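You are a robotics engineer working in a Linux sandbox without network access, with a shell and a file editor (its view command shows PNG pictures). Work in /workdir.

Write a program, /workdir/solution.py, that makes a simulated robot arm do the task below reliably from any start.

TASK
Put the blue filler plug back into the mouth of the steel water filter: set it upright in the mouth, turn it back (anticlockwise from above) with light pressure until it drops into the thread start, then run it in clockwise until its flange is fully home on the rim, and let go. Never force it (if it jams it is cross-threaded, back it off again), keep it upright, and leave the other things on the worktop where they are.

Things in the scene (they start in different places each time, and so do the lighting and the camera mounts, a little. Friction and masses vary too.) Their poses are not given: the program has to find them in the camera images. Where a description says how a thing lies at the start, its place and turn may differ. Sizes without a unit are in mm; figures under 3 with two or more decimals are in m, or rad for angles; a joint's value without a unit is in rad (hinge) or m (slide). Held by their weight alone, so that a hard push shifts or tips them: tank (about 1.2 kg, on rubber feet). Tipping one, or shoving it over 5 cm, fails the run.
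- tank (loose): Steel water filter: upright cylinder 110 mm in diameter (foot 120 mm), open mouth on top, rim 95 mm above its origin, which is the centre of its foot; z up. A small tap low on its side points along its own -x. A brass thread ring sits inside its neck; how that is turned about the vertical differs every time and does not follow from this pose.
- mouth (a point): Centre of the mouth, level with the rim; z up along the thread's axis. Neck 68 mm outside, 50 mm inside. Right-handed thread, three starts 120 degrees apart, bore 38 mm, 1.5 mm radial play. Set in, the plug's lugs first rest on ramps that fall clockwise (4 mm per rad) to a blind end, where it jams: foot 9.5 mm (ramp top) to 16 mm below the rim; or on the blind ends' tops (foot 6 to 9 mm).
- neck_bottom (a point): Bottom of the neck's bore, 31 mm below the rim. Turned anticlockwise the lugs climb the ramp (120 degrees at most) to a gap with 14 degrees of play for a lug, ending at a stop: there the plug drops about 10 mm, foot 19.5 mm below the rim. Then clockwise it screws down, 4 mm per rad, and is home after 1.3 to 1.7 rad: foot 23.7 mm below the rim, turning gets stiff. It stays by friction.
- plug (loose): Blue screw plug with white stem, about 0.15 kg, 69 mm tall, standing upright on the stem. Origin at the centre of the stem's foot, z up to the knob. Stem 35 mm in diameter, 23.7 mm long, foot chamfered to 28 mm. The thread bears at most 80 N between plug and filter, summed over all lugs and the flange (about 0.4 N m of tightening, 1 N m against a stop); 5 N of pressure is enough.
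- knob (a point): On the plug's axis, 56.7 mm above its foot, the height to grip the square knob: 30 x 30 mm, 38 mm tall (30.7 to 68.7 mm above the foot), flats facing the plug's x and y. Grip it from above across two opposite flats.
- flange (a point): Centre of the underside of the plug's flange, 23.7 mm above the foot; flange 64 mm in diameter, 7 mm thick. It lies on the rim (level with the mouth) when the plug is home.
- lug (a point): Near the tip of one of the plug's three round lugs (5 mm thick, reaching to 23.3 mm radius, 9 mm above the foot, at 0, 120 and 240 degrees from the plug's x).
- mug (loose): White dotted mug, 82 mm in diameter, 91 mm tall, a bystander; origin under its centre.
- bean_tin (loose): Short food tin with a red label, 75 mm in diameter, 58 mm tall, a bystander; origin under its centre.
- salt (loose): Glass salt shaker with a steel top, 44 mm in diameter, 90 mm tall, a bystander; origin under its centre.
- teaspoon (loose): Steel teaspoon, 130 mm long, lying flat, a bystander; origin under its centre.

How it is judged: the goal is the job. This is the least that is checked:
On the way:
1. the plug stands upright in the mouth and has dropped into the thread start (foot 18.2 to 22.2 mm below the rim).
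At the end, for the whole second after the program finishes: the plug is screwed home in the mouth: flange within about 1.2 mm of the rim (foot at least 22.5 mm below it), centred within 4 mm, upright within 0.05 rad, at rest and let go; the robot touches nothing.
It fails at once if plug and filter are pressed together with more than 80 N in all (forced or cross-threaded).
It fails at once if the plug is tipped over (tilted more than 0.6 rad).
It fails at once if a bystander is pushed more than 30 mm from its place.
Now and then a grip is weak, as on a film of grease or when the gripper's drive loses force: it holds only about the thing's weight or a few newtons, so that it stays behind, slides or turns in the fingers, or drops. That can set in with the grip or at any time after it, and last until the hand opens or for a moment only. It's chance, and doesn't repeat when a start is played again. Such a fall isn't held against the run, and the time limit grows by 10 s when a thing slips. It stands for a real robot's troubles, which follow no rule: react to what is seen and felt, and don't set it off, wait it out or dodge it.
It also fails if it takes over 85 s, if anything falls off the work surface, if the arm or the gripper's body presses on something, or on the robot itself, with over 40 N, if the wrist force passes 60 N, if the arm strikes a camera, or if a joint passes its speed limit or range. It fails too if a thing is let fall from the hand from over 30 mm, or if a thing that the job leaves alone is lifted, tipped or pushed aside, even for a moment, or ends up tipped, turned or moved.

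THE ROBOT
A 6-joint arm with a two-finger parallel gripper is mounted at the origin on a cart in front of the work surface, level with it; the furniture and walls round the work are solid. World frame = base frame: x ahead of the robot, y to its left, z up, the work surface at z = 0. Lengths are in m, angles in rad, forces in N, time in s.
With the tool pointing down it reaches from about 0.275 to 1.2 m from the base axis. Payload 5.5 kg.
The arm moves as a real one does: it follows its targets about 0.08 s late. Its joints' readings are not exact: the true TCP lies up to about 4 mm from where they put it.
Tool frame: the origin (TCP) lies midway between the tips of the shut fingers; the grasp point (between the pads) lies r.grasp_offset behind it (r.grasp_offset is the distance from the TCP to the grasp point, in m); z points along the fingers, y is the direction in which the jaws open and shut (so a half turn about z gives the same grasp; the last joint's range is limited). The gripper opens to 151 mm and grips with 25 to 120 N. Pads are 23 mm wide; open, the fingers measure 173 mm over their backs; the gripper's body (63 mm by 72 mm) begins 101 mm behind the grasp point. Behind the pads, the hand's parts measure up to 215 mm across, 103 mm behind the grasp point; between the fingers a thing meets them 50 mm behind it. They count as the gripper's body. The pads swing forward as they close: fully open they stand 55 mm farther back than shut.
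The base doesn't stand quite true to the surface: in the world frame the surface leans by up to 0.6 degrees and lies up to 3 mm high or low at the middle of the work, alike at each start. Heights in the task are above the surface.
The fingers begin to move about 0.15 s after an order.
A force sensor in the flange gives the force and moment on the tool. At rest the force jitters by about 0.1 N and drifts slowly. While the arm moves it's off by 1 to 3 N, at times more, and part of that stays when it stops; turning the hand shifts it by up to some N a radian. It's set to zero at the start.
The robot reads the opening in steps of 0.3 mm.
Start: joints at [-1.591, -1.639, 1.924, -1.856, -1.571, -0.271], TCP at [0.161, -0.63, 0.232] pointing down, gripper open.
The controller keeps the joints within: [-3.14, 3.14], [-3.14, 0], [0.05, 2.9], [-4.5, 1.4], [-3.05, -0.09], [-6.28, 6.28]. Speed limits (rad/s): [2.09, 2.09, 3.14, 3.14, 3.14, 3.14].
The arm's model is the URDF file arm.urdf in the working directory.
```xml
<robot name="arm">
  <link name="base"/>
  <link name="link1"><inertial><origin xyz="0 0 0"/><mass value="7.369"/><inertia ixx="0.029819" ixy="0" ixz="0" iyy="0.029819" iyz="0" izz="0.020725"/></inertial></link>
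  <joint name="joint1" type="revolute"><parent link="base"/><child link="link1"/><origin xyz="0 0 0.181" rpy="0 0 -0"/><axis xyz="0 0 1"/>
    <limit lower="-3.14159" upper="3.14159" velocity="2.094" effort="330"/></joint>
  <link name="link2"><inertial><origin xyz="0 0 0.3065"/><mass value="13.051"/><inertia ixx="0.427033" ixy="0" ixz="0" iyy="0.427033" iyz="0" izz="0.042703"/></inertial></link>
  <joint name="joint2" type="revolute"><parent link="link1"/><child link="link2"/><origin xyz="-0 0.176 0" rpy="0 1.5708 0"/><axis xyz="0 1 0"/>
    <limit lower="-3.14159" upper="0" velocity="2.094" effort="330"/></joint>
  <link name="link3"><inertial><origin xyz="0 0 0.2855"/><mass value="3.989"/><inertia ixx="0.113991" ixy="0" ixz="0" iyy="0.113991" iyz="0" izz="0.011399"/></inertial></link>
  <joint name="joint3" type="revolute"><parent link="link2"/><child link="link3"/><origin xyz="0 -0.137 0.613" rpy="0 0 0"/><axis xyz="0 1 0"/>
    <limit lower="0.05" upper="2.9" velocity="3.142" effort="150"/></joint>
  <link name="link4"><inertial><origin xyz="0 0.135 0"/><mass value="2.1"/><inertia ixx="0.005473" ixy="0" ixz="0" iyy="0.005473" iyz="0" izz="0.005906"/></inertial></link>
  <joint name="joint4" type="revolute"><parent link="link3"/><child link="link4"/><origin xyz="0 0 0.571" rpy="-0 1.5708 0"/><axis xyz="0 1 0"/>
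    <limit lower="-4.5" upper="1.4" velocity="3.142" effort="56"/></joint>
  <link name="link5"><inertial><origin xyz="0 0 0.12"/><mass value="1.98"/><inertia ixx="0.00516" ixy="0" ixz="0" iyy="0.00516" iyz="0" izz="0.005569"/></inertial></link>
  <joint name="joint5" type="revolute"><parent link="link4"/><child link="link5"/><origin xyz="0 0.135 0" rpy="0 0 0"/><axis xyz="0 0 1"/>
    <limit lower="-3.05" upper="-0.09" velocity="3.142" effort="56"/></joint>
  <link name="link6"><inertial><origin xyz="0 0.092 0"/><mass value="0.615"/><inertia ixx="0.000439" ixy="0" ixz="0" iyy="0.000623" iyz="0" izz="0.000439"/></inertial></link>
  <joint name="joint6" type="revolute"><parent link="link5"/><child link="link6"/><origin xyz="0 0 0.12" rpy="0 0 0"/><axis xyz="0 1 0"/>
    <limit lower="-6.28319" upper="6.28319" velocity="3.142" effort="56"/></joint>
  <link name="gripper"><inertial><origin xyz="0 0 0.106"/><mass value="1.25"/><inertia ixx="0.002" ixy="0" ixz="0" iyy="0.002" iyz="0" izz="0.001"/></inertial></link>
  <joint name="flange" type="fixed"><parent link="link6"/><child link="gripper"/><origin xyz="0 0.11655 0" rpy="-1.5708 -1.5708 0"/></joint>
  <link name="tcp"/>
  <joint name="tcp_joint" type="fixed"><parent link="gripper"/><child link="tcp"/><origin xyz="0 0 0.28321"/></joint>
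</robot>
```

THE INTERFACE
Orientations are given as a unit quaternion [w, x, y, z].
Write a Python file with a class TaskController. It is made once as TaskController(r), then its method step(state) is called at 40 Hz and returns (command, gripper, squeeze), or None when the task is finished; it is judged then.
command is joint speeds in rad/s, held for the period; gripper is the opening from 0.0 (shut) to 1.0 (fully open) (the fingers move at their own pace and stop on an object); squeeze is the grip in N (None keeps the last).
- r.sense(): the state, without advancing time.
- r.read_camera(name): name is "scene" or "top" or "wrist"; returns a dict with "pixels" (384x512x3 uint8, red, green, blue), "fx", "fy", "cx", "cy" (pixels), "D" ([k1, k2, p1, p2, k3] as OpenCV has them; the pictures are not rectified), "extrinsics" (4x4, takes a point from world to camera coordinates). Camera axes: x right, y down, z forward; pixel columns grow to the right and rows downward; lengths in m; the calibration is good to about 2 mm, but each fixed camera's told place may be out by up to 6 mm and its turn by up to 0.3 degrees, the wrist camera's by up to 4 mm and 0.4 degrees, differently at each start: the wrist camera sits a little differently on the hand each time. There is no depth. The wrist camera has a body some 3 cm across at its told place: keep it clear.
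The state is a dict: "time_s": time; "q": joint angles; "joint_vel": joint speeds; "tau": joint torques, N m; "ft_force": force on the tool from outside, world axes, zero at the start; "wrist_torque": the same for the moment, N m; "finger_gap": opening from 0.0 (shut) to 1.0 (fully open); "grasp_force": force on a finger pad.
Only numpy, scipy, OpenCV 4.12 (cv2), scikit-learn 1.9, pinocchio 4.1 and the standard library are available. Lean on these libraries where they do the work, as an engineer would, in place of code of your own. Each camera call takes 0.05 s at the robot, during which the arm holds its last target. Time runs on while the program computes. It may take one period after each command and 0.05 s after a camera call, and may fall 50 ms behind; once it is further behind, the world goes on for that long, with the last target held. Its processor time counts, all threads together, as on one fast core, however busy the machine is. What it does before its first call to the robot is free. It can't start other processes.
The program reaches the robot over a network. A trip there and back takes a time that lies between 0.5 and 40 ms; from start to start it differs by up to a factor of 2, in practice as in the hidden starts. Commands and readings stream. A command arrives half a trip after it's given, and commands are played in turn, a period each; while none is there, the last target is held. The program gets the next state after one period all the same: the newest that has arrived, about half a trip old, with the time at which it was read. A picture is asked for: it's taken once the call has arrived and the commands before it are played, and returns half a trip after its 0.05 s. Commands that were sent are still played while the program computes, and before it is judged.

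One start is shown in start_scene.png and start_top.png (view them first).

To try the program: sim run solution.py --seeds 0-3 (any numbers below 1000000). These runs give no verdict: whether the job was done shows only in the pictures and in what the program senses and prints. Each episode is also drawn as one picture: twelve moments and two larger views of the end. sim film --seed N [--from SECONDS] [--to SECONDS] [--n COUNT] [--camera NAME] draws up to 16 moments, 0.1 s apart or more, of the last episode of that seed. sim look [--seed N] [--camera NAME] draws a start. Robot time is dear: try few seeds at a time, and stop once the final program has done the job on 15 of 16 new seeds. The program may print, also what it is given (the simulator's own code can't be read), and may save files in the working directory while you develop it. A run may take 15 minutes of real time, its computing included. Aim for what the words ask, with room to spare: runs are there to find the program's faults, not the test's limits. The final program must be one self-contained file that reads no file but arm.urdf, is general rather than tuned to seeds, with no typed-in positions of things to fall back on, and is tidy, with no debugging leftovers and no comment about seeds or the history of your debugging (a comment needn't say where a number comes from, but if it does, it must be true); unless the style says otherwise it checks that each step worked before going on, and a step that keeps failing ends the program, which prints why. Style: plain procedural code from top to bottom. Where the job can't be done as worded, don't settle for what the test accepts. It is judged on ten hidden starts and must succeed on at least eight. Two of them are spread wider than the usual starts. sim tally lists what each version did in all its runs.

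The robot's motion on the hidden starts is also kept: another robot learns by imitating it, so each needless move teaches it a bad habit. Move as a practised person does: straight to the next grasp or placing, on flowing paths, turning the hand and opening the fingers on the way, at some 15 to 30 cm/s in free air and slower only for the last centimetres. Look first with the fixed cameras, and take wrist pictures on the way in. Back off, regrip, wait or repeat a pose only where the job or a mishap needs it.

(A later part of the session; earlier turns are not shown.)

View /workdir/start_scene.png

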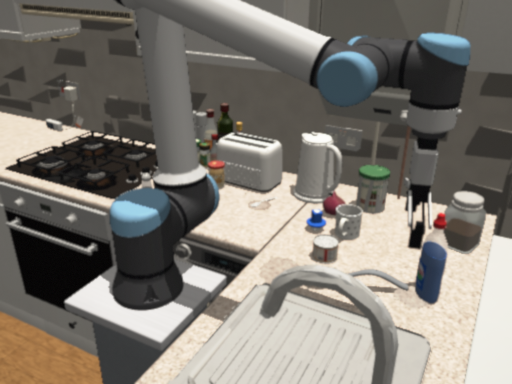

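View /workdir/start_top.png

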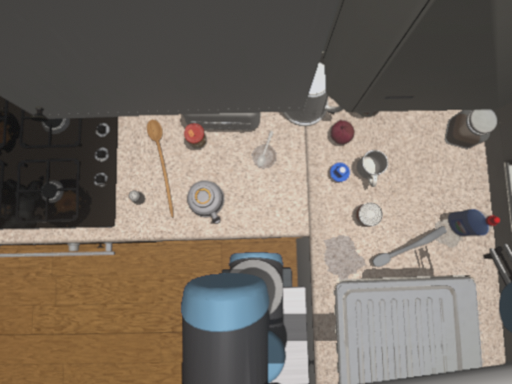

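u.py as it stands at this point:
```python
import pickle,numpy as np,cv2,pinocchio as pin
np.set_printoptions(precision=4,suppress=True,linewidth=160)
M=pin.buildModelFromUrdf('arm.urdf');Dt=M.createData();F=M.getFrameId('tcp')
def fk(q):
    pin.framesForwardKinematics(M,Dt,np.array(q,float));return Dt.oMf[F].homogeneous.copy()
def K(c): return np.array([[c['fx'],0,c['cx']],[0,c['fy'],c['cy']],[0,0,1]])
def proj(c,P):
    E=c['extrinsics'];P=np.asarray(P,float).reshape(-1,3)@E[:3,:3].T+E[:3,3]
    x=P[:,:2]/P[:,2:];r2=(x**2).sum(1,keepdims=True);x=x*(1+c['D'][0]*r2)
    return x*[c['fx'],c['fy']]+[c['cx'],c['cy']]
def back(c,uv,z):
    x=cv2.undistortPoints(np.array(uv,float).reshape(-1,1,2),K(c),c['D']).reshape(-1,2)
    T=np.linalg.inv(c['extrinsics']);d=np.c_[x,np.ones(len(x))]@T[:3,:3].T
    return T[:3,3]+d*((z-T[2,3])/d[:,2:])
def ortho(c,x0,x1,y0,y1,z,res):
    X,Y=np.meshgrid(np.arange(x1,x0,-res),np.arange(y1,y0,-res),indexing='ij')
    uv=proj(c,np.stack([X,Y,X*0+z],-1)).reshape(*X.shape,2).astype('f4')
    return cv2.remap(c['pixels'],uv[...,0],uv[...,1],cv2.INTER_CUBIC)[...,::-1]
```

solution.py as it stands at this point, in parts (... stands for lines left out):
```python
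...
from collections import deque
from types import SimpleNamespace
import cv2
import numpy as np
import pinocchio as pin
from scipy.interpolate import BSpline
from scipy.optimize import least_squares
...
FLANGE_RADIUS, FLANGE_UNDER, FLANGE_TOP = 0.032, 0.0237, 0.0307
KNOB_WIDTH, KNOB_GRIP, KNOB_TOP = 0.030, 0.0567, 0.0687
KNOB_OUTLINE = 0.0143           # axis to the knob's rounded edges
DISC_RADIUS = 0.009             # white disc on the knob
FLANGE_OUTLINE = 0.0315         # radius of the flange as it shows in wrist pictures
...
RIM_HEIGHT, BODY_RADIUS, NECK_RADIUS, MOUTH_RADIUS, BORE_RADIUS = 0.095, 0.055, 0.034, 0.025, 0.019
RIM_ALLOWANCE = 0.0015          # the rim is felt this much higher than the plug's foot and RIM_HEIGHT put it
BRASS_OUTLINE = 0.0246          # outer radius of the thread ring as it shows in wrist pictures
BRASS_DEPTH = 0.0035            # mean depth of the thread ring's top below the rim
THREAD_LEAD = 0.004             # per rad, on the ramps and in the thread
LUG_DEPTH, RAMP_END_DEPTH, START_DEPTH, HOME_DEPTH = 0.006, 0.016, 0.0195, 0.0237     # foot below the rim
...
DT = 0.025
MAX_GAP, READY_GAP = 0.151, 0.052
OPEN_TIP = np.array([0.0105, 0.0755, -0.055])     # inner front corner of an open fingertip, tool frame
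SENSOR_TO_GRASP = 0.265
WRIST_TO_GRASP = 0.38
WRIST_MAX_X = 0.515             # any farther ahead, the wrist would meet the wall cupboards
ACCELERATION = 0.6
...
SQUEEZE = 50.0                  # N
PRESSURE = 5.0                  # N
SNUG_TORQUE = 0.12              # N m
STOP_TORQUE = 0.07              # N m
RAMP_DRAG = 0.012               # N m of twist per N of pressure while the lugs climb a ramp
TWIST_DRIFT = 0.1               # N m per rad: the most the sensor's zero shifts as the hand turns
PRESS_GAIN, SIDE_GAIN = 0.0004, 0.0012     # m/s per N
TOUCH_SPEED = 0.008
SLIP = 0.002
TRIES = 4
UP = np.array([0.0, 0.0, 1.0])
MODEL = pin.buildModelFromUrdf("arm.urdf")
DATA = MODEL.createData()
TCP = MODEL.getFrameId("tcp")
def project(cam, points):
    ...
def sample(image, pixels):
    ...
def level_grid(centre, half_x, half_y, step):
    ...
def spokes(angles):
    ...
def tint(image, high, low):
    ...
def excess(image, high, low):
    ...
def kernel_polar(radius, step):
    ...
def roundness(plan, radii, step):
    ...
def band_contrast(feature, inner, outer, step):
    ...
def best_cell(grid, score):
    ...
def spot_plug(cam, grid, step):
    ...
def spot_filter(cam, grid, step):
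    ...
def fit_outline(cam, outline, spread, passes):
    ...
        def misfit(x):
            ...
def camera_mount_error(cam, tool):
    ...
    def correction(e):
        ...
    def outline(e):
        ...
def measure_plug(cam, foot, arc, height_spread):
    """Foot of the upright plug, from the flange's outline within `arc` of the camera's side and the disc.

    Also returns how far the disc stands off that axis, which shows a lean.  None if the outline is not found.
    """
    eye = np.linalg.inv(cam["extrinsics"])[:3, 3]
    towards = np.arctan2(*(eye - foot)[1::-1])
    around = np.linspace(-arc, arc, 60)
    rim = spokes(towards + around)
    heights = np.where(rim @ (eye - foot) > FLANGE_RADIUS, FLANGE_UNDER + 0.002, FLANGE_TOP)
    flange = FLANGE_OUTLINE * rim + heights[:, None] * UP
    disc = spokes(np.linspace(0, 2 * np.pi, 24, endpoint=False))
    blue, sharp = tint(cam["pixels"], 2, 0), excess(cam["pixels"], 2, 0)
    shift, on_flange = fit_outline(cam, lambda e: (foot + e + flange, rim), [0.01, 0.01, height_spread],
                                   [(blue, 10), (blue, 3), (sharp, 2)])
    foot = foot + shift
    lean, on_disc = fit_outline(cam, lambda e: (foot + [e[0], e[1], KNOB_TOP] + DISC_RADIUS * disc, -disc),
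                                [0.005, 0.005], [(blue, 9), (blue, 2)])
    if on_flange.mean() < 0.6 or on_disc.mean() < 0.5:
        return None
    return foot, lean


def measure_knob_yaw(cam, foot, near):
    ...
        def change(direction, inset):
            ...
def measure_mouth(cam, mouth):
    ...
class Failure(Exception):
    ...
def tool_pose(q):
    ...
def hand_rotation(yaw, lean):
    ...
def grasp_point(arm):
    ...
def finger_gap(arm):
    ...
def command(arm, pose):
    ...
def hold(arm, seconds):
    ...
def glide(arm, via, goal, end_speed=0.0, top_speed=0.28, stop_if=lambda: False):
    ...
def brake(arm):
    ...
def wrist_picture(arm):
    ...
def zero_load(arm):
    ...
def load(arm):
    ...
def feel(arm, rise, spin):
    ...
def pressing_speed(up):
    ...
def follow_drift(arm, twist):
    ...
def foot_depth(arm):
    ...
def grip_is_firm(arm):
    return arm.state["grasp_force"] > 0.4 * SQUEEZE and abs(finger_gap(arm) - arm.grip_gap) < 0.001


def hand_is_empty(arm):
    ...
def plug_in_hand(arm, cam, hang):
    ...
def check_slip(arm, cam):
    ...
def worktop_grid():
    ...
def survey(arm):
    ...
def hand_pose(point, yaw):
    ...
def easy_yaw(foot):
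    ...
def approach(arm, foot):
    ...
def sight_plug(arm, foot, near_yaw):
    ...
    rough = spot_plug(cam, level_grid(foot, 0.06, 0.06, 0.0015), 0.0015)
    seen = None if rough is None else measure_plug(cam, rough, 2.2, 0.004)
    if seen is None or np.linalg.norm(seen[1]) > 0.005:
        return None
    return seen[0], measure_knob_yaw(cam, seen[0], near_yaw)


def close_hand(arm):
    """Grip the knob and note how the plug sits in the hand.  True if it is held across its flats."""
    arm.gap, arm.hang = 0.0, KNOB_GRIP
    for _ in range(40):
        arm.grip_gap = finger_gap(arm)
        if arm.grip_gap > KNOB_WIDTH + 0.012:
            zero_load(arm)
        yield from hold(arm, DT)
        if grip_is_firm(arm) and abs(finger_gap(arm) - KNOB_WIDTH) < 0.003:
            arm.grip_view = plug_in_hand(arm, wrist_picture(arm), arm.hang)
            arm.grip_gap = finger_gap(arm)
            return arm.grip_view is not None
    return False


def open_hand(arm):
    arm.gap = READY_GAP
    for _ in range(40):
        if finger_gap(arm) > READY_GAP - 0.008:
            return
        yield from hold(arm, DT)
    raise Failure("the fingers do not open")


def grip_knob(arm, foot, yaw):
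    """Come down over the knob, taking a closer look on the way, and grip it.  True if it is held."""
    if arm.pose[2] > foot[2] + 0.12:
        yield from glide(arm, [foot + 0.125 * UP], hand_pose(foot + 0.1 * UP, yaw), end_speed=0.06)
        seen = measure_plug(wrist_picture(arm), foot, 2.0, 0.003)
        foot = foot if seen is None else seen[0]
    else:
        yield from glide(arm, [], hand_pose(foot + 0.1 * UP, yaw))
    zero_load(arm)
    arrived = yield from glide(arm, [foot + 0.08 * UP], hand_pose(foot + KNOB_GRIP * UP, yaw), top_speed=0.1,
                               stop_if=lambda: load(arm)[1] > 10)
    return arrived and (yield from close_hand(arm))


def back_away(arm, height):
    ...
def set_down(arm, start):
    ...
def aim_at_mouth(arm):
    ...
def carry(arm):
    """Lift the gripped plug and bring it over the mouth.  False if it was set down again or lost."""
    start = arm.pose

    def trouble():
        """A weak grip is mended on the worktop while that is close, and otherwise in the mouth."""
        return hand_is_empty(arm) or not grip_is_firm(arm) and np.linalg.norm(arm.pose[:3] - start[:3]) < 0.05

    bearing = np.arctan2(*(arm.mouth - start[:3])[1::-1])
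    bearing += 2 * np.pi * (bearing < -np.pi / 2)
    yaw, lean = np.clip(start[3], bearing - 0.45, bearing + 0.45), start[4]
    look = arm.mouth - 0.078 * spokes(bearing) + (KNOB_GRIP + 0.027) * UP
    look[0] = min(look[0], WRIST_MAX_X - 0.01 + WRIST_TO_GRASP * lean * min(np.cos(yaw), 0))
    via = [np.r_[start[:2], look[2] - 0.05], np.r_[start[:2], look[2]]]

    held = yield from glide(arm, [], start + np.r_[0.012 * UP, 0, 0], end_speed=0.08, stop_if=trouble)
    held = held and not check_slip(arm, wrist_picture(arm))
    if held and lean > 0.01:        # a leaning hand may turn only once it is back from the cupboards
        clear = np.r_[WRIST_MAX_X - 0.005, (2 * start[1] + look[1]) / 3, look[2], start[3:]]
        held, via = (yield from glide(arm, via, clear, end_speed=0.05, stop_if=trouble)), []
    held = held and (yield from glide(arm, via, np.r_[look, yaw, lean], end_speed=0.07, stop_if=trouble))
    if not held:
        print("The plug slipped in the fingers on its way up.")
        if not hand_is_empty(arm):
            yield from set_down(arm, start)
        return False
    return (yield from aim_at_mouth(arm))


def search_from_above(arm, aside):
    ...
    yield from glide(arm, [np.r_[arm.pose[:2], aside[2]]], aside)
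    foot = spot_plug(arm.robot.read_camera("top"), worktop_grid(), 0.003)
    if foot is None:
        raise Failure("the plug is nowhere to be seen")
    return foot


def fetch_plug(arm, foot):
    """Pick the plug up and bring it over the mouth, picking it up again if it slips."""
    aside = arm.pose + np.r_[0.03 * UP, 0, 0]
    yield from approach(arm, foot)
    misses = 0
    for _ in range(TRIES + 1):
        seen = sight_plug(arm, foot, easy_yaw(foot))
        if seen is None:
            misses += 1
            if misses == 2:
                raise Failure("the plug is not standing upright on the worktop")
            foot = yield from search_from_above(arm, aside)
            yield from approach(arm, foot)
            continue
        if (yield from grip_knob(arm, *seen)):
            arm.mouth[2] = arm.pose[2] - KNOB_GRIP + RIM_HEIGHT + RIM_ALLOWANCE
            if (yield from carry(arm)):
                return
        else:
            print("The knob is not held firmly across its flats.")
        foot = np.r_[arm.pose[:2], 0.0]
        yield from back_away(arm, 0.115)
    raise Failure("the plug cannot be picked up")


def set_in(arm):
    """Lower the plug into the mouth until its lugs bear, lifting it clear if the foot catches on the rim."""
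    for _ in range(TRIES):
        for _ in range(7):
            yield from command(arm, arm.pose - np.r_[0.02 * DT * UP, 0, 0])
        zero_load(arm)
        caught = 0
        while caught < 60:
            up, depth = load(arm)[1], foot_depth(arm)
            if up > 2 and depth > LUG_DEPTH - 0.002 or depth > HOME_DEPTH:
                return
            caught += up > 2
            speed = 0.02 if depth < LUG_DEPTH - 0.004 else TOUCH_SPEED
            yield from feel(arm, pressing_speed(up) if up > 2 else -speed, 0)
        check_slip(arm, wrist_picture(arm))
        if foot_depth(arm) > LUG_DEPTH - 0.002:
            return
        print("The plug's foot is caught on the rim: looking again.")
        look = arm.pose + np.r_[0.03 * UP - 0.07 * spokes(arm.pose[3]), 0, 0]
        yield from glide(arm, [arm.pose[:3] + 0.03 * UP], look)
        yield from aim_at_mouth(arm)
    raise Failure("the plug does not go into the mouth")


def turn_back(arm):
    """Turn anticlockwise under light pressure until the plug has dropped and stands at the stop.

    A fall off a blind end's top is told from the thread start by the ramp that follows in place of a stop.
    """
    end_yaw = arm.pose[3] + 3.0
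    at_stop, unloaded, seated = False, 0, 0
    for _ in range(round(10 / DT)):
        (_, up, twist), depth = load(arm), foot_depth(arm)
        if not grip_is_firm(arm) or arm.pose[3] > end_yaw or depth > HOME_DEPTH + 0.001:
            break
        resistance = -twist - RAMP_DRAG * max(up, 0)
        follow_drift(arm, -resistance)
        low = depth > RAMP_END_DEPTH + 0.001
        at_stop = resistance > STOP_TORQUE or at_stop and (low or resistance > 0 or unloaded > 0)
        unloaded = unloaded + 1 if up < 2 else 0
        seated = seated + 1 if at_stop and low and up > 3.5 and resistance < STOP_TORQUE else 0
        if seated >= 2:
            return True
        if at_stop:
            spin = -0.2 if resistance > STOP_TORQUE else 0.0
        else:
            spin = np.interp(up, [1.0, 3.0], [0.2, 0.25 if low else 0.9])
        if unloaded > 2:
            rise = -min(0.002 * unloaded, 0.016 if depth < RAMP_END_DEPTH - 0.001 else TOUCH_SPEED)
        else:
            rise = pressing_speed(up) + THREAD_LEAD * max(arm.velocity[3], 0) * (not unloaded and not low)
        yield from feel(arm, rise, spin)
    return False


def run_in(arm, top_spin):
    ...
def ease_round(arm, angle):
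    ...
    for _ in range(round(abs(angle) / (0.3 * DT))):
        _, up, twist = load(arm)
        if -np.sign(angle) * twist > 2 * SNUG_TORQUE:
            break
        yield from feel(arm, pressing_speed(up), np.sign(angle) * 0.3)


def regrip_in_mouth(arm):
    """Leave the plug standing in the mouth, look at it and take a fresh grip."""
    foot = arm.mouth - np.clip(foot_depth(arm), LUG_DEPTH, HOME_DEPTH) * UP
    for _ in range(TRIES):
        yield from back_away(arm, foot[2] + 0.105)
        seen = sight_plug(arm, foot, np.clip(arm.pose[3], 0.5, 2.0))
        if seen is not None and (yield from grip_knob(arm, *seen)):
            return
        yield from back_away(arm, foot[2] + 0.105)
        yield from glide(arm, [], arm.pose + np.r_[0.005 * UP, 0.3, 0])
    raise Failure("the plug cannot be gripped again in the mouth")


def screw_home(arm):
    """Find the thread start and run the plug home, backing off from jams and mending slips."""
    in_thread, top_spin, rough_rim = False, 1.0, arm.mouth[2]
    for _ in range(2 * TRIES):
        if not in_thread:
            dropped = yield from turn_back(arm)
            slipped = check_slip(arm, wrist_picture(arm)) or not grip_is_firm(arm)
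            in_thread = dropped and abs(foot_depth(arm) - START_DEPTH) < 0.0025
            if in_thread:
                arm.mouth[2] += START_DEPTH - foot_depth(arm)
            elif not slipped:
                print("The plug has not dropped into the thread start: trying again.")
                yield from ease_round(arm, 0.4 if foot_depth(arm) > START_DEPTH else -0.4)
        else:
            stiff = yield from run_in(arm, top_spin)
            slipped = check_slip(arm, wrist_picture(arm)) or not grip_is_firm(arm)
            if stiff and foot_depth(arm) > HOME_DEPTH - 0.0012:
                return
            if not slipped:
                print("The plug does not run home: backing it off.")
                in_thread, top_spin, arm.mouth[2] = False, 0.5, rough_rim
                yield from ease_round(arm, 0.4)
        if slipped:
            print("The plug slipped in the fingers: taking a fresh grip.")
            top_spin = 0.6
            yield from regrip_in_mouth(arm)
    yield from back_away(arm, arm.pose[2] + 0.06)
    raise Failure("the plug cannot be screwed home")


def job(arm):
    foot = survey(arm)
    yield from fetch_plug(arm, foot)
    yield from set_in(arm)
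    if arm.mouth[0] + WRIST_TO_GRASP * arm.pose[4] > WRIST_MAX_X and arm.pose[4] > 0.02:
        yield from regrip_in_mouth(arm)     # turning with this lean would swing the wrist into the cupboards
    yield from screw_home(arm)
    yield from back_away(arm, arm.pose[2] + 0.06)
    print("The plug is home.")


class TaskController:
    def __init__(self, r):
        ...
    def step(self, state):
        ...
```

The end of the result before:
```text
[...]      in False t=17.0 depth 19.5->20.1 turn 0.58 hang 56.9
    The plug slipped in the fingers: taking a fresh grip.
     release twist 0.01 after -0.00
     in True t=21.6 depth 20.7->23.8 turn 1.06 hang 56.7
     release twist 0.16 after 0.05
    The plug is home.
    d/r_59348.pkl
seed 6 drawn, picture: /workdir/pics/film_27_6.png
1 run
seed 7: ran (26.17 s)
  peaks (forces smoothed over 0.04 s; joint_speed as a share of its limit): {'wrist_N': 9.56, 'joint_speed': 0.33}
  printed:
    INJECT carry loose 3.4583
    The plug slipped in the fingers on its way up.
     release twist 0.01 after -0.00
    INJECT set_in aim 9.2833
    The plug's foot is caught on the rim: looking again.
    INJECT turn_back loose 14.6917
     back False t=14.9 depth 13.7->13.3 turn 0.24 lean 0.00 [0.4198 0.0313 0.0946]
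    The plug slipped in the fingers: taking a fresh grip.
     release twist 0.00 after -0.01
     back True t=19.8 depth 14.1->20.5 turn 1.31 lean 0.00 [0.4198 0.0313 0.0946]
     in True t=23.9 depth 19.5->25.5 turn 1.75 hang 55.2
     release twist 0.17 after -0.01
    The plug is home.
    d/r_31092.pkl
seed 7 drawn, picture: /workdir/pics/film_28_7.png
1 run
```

```bash
cd /workdir; python3 pl.py 31092:16.5:24.4 9295:8:14.8 31092:9:15 70606:7:15.8; python3 -c "
from u import *
d=pickle.load(open('d/r_31092.pkl','rb'))
cv2.imwrite('m2.png',np.hstack([cv2.resize(p['pixels'][80:290,170:350,::-1],None,fx=2,fy=2) for p in d['pics'][-4:]]))"
```

View /workdir/m.png

View /workdir/m2.png

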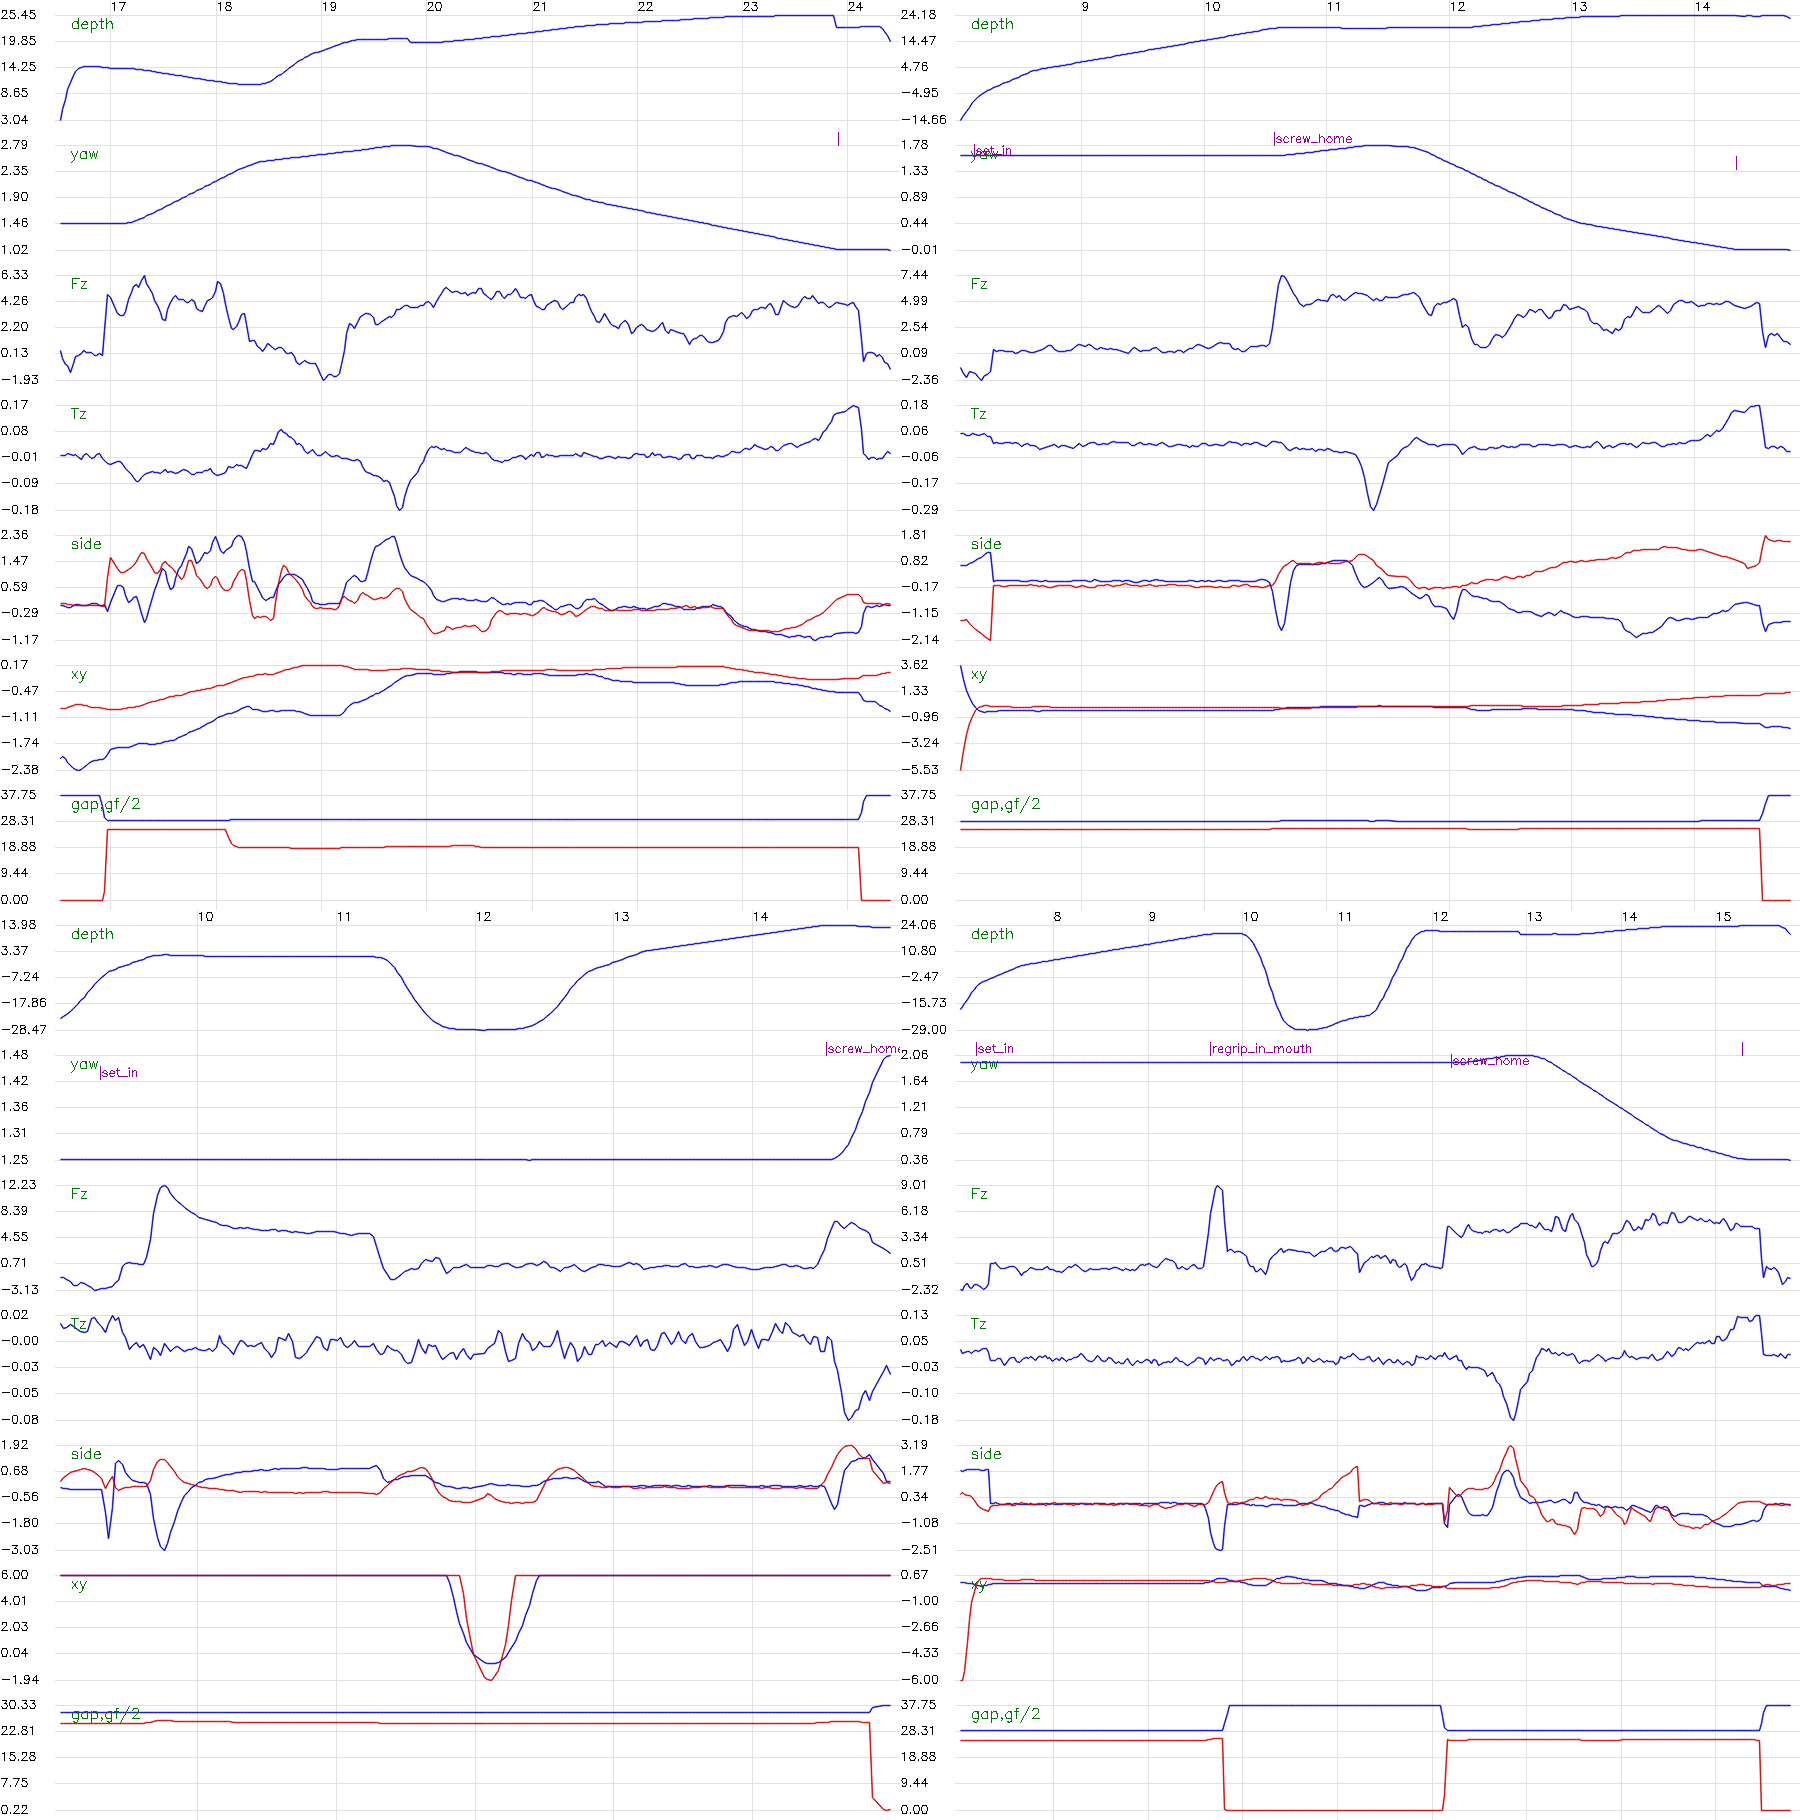

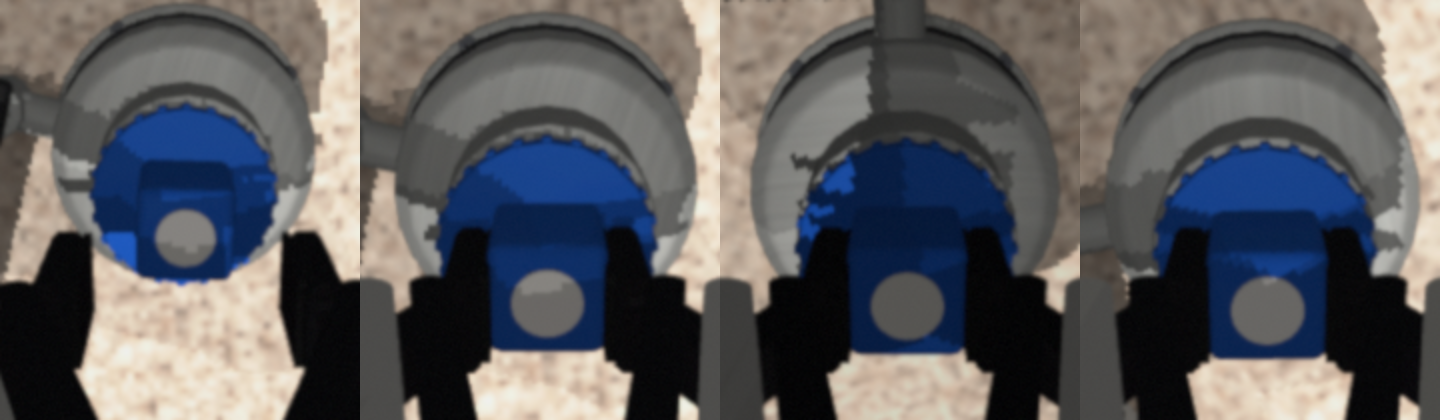

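```bash
cd /workdir; python3 - <<'E'
s=open('solution.py').read()
def rep(a,b):
    global s
    assert s.count(a)==1,a
    s=s.replace(a,b)
rep("> 0.4 * SQUEEZE","> 0.85 * SQUEEZE")
a=s.index("def close_hand");b=s.index("def open_hand")
s=s[:a]+'''def close_hand(arm):
    """Grip the knob and note how the plug sits in the hand.  True if it is held firmly across its flats."""
    arm.gap, arm.hang = 0.0, KNOB_GRIP
    touching = 0
    for _ in range(40):
        arm.grip_gap = finger_gap(arm)
        if arm.grip_gap > KNOB_WIDTH + 0.012:
            zero_load(arm)
        yield from hold(arm, DT)
        touching += abs(finger_gap(arm) - KNOB_WIDTH) < 0.003
        if touching and grip_is_firm(arm):
            arm.grip_gap = finger_gap(arm)
            arm.grip_view = plug_in_hand(arm, wrist_picture(arm), arm.hang)
            return arm.grip_view is not None
        if touching > 6:
            break
    return False


'''+s[b:]
rep('''    return arrived and (yield from close_hand(arm))
''','''    if not arrived:
        print("The fingers met something on the way down to the knob.")
        return False
    for _ in range(2):
        if (yield from close_hand(arm)):
            return True
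        print("The knob is not held firmly across its flats.")
        yield from open_hand(arm)
    return False
''')
rep('''    """Pick the plug up and bring it over the mouth, picking it up again if it slips."""''','''    """Pick the plug up and set it in the mouth, picking it up again if it slips."""''')
rep('''            if (yield from carry(arm)):
                return
        else:
            print("The knob is not held firmly across its flats.")
''','''            if (yield from carry(arm)):
                return (yield from set_in(arm))
            if np.linalg.norm(arm.pose[:2] - arm.mouth[:2]) < MOUTH_RADIUS:
                return (yield from regrip_in_mouth(arm))
''')
rep("    yield from set_in(arm)\n    if arm.mouth[0]","    if arm.mouth[0]")
rep('"The plug slipped in the fingers on its way up."','"The grip gave way as the plug was lifted."')
rep('"The plug slipped in the fingers: taking a fresh grip."','"The grip gave way in the mouth: taking a fresh one."')
rep('''    yield from back_away(arm, arm.pose[2] + 0.06)
    print("The plug is home.")''','''    print(f"The plug is home and snug, its foot {1000 * foot_depth(arm):.1f} mm below the rim.")
    yield from back_away(arm, arm.pose[2] + 0.06)''')
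# order the steps top to bottom
a=s.index("def fetch_plug");b=s.index("def set_in");f=s[a:b];s=s[:a]+s[b:]
a=s.index("def regrip_in_mouth");b=s.index("def screw_home");g=s[a:b];s=s[:a]+s[b:]
rep("def turn_back(",g+f+"def turn_back(")
open('solution.py','w').write(s)
E
cat solution.py logw.py > dev.py; sim run dev.py --seeds 30-37 | grep -v drawn
```

```text
seed 30: ran (7.43 s)
  peaks (forces smoothed over 0.04 s; joint_speed as a share of its limit): {'wrist_N': 2.06, 'joint_speed': 0.35}
  printed:
    Giving up: the plug is not standing upright on the worktop.
    d/r_22461.pkl
seed 31: ran (19.77 s)
  peaks (forces smoothed over 0.04 s; joint_speed as a share of its limit): {'wrist_N': 10.77, 'joint_speed': 0.32}
  printed:
    The grip gave way as the plug was lifted.
     release twist 0.03 after 0.00
     back True t=15.0 depth 14.6->19.5 turn 1.62 lean 0.00 [ 0.4888 -0.0373  0.0952]
     in True t=17.5 depth 19.5->23.6 turn 1.69 hang 56.9
    The plug is home and snug, its foot 23.4 mm below the rim.
     release twist 0.14 after 0.02
    d/r_88718.pkl
seed 32: ran (9.08 s)
  peaks (forces smoothed over 0.04 s; joint_speed as a share of its limit): {'wrist_N': 2.05, 'joint_speed': 0.3}
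  printed:
    Giving up: the plug is not standing upright on the worktop.
    d/r_74373.pkl
seed 33: ran (15.81 s)
  peaks (forces smoothed over 0.04 s; joint_speed as a share of its limit): {'wrist_N': 9.18, 'joint_speed': 0.44}
  printed:
     back True t=11.0 depth 13.2->18.6 turn 1.46 lean 0.01 [0.4471 0.1482 0.0937]
     in True t=13.5 depth 19.5->23.6 turn 1.70 hang 56.7
    The plug is home and snug, its foot 23.3 mm below the rim.
     release twist 0.15 after 0.00
    d/r_39343.pkl
seed 34: ran (16.16 s)
  peaks (forces smoothed over 0.04 s; joint_speed as a share of its limit): {'wrist_N': 11.78, 'joint_speed': 0.46}
  printed:
     back True t=11.2 depth 7.4->19.8 turn 1.90 lean 0.00 [0.4358 0.0756 0.0951]
     in True t=13.9 depth 19.5->23.6 turn 1.75 hang 56.9
    The plug is home and snug, its foot 23.5 mm below the rim.
     release twist 0.14 after -0.00
    d/r_1778.pkl
seed 35: ran (15.88 s)
  peaks (forces smoothed over 0.04 s; joint_speed as a share of its limit): {'wrist_N': 8.03, 'joint_speed': 0.32}
  printed:
     back True t=11.1 depth 13.3->18.7 turn 1.49 lean 0.00 [0.4368 0.17   0.0942]
     in True t=13.6 depth 19.5->23.6 turn 1.68 hang 56.8
    The plug is home and snug, its foot 23.3 mm below the rim.
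     release twist 0.15 after 0.00
    d/r_95495.pkl
seed 36: ran (15.71 s)
  peaks (forces smoothed over 0.04 s; joint_speed as a share of its limit): {'wrist_N': 12.0, 'joint_speed': 0.33}
  printed:
     back True t=11.0 depth 8.3->19.4 turn 1.72 lean 0.00 [0.4182 0.1299 0.0952]
     in True t=13.4 depth 19.5->23.6 turn 1.71 hang 56.8
    The plug is home and snug, its foot 23.3 mm below the rim.
     release twist 0.15 after -0.01
    d/r_89236.pkl
seed 37: ran (17.34 s)
  peaks (forces smoothed over 0.04 s; joint_speed as a share of its limit): {'wrist_N': 10.73, 'joint_speed': 0.45}
  printed:
    The grip gave way as the plug was lifted.
     release twist 0.04 after -0.01
     back True t=12.5 depth 10.2->19.9 turn 0.42 lean 0.00 [0.4804 0.0482 0.0946]
     in True t=15.1 depth 19.5->23.5 turn 1.70 hang 56.5
    The plug is home and snug, its foot 23.7 mm below the rim.
     release twist 0.14 after 0.01
    d/r_7590.pkl
8 run
```

```bash
cd /workdir; cat > t7.py <<'E'
from u import *
import solution as S,sys
from solution import *
of=S.fit_outline
def ff(*a):
    r=of(*a);print('   fit',r[0]*1e3,r[1].mean());return r
S.fit_outline=ff;o=[]
for n in sys.argv[1:]:
  d=pickle.load(open(f'd/r_{n}.pkl','rb'));P=d['pics'];foot=spot_plug(P[0],worktop_grid(),.003);print(foot)
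  for c in P[2:]:
    if c['name']!='wrist':continue
    T=np.linalg.inv(c['extrinsics'])@d['told'];c=dict(c,extrinsics=d['mount']@np.linalg.inv(T))
    r=spot_plug(c,level_grid(foot,.06,.06,.0015),.0015);print(' rough',r)
    if r is not None: print(measure_plug(c,r,2.2,.004))
    o.append(c['pixels'][...,::-1])
cv2.imwrite('m.png',np.vstack([np.hstack(o[:2]),np.hstack(o[2:4])]))
E
python3 t7.py 22461 74373
```

View /workdir/m.png

```text
[ 0.391 -0.252  0.   ]
 rough [ 0.394  -0.2505  0.    ]
   fit [-1.2289  0.3336 -2.5612] 0.9833333333333333
   fit [ 0.4127 -0.2181] 0.4583333333333333
None
 rough [ 0.394  -0.2505  0.    ]
   fit [-1.282   0.2522 -2.5852] 0.9833333333333333
   fit [ 0.4348 -0.2326] 0.4583333333333333
None
[ 0.445 -0.102  0.   ]
 rough [ 0.4435 -0.114   0.    ]
   fit [-1.3145  0.2119 -5.4355] 1.0
   fit [ 0.4938 -0.0273] 0.4166666666666667
None
 rough [ 0.4435 -0.114   0.    ]
   fit [-1.2938  0.1354 -5.0402] 1.0
   fit [ 0.5146 -0.0328] 0.375
None
```

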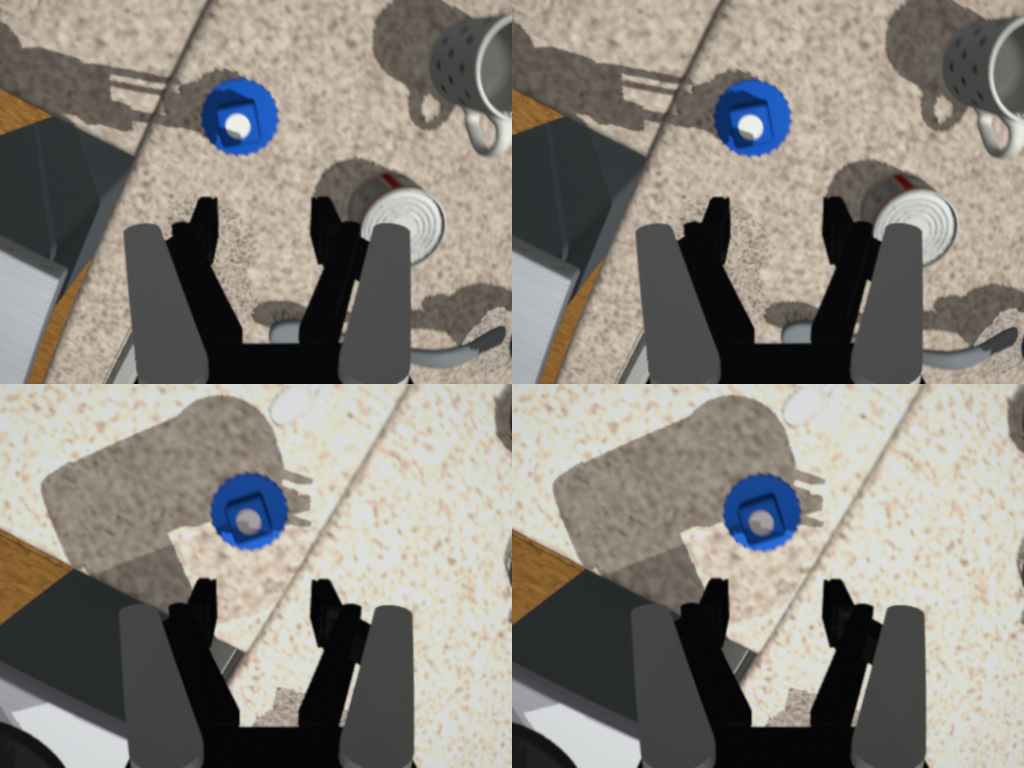

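```bash
cd /workdir; python3 - <<'E'
s=open('solution.py').read()
def rep(a,b):
    global s
    assert s.count(a)==1,a
    s=s.replace(a,b)
rep('''    lean, on_disc = fit_outline(cam, lambda e: (foot + [e[0], e[1], KNOB_TOP] + DISC_RADIUS * disc, -disc),
                                [0.005, 0.005], [(blue, 9), (blue, 2)])''','''    lean, on_disc = fit_outline(cam, lambda e: (foot + [e[0], e[1], KNOB_TOP] + (DISC_RADIUS + e[2]) * disc, -disc),
                                [0.005, 0.005, 0.001], [(blue, 9), (blue, 3)])''')
rep("    return foot, lean\n","    return foot, lean[:2]\n")
rep("on_flange.mean() < 0.6","on_flange.mean() < 0.5")
open('solution.py','w').write(s)
E
cat > t8.py <<'E'
from u import *
import solution as S,sys,glob
from solution import *
of=S.fit_outline;fr=[]
def ff(*a):
    r=of(*a);fr.append(r[1].mean());return r
S.fit_outline=ff
ob=S.best_cell
def bc(g,s):
    r=ob(g,s);fr.append(r[1]);return r
S.best_cell=bc
for n in sorted(glob.glob('d/r_*')):
  d=pickle.load(open(n,'rb'));P=d['pics'];foot=spot_plug(P[0],worktop_grid(),.003);mouth=spot_filter(P[0],worktop_grid(),.003);C=[]
  for c in P[2:]:
    if c['name']!='wrist':continue
    T=np.linalg.inv(c['extrinsics'])@d['told'];l=min(d['log'],key=lambda l:abs(l['time_s']-c['t']));C.append(dict(c,extrinsics=d['mount']@np.linalg.inv(T),tool=T,gap=l['finger_gap']))
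  fr.clear();r=spot_plug(C[0],level_grid(foot,.06,.06,.0015),.0015);a=measure_plug(C[0],r,2.2,.004);b=measure_plug(C[1],a[0],2.,.003)
  out='%s %s z %.1f %.1f dxy %.1f'%(n[4:-4].ljust(5),np.round(fr,2),a[0][2]*1e3,b[0][2]*1e3,np.linalg.norm((a[0]-b[0])[:2])*1e3)
  out+=' yaw %.0f'%np.degrees(measure_knob_yaw(C[1],b[0],measure_knob_yaw(C[0],a[0],0))-measure_knob_yaw(C[0],a[0],0))
  arm=SimpleNamespace(robot=SimpleNamespace(grasp_offset=.018));fr.clear();v=[plug_in_hand(arm,c,.0567) for c in C if c['gap']<.21]
  if fr: out+=' hand %.2f disc %s lean %s'%(min(fr),np.round([x[1,0]*1e3 for x in v if x is not None],1),np.round([(x[1,0]-x[0,0])*1e3 for x in v if x is not None],1))
  for c in C:
    if c['gap']<.21 and c['tool'][2,3]>.15: fr.clear();measure_mouth(c,mouth);out+=' mouth %s'%np.round(fr,2)
  print(out)
E
python3 t8.py
```

```text
1778  [0.72 0.88 1.   0.8  1.  ] z -0.2 -1.4 dxy 0.8 yaw 4 hand 0.68 disc [0.4 0.4 0.4 0.4 0.4] lean [ 0.  -0.   0.2 -0.   0. ] mouth [0.47 0.92]
19851 [0.7 1.  1.  0.9 1. ] z -0.3 -0.9 dxy 0.4 yaw 2 hand 0.73 disc [0.6 0.6 0.6 0.6 0.7] lean [0.1 0.1 0.1 0.1 0.2] mouth [0.45 0.9 ]
22461 [0.71 0.98 1.   1.   1.  ] z -2.6 -2.8 dxy 0.1 yaw -3
31092 [0.7  0.95 1.   0.77 1.  ] z -1.2 -2.3 dxy 0.5 yaw 0 hand 0.67 disc [ 1.1  4.   1.1  1.1  1.1  1.1  1.1  1.  -0.  -0.8 -2. ] lean [ 0.3  2.2  0.4  0.5  0.7  0.5  0.7  0.5 -0.5 -0.5 -0.3] mouth [0.45 0.89] mouth [0.46 0.94]
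39343 [0.73 0.98 1.   0.88 1.  ] z -2.6 -2.8 dxy 0.4 yaw 3 hand 0.68 disc [0.1 0.1 0.1 0.1 0.1] lean [0.3 0.4 0.3 0.3 0.2] mouth [0.48 0.89]
44034 [0.71 0.92 1.   0.88 1.  ] z -1.6 -1.3 dxy 0.7 yaw -3 hand 0.67 disc [0.4 0.4 0.4 0.4 0.5] lean [0.2 0.3 0.4 0.4 0.7] mouth [0.46 0.88]
49260 [0.71 0.98 1.   0.8  1.  ] z -1.0 -1.0 dxy 1.1 yaw 7 hand 0.70 disc [1.1 1. ] lean [0.7 0.8] mouth [0.47 0.86]
50700 [0.66 0.92 1.   0.77 1.  ] z -2.1 -3.2 dxy 0.5 yaw 0 hand 0.68 disc [0.6 0.7 0.6 0.7 0.6] lean [0.1 0.2 0.4 0.2 0.3] mouth [0.45 0.85]
52283 [0.71 0.93 1.   0.78 1.  ] z -2.1 -1.5 dxy 0.9 yaw 2 hand 0.67 disc [0.8 0.8 0.9 0.9 0.8] lean [0.5 0.6 0.6 0.5 0.8] mouth [0.46 0.92]
58819 [0.66 0.87 1.   0.82 1.  ] z -0.0 -0.0 dxy 1.2 yaw 3 hand 0.67 disc [0.6 0.6] lean [0.4 0.8] mouth [0.36 0.86]
59348 [0.7  0.98 1.   0.88 1.  ] z -1.9 -2.0 dxy 0.5 yaw 0 hand 0.67 disc [0.6 0.6 0.6 0.8 0.9 0.9 0.9 0.5 0.5 0.4 0.7 0.7] lean [ 0.4  0.4  0.5  0.4  0.4  0.5  0.4 -0.   0.   0.   0.2  0.4] mouth [0.47 0.9 ]
70606 [0.7  0.97 1.   0.78 1.  ] z -1.7 -2.7 dxy 0.6 yaw -2 hand 0.67 disc [ 0.1  0.1  0.2 -1.5 -1.5 -1.4] lean [-0.1 -0.1 -0.2 -0.5 -0.5 -0.2] mouth [0.54 0.92]
74373 [0.74 1.   1.   1.   1.  ] z -5.4 -5.5 dxy 0.1 yaw 2
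7590  [0.73 0.97 1.   0.78 1.  ] z -1.0 -1.8 dxy 0.3 yaw 0 hand 0.67 disc [0.3 1.5 0.4 0.4 0.4 0.3 0.4] lean [0.3 1.2 0.3 0.3 0.2 0.3 0.3] mouth [0.49 0.89]
81563 [0.65 0.93 1.   0.87 1.  ] z -2.5 -3.0 dxy 0.4 yaw 2 hand 0.70 disc [0.4 0.5 0.5 0.5 0.5] lean [0.2 0.3 0.5 0.4 0.4] mouth [0.49 0.9 ]
88718 [0.72 0.95 1.   0.9  1.  ] z -0.7 -0.8 dxy 0.9 yaw 1 hand 0.63 disc [0.8 0.8 1.9 1.  1.  1.  1.1 1. ] lean [0.8 0.8 1.6 0.6 0.7 0.6 0.4 0.7] mouth [0.48 0.88]
89236 [0.72 0.98 1.   0.78 1.  ] z -1.7 -1.3 dxy 0.1 yaw 1 hand 0.65 disc [0.3 0.3 0.3 0.4 0.2] lean [0.2 0.2 0.3 0.3 0.3] mouth [0.44 0.92]
9295  [0.68 0.97 1.   0.78 1.  ] z -1.8 -3.0 dxy 0.9 yaw 0 hand 0.73 disc [0.6 0.6 0.6 0.6 0.6] lean [0.2 0.3 0.3 0.1 0.4] mouth [0.44 0.88]
95495 [0.69 0.9  1.   0.82 1.  ] z -2.0 -2.3 dxy 0.3 yaw 0 hand 0.67 disc [0.6 0.6 0.6 0.6 0.5] lean [0.1 0.2 0.4 0.6 0.4] mouth [0.49 0.9 ]
```

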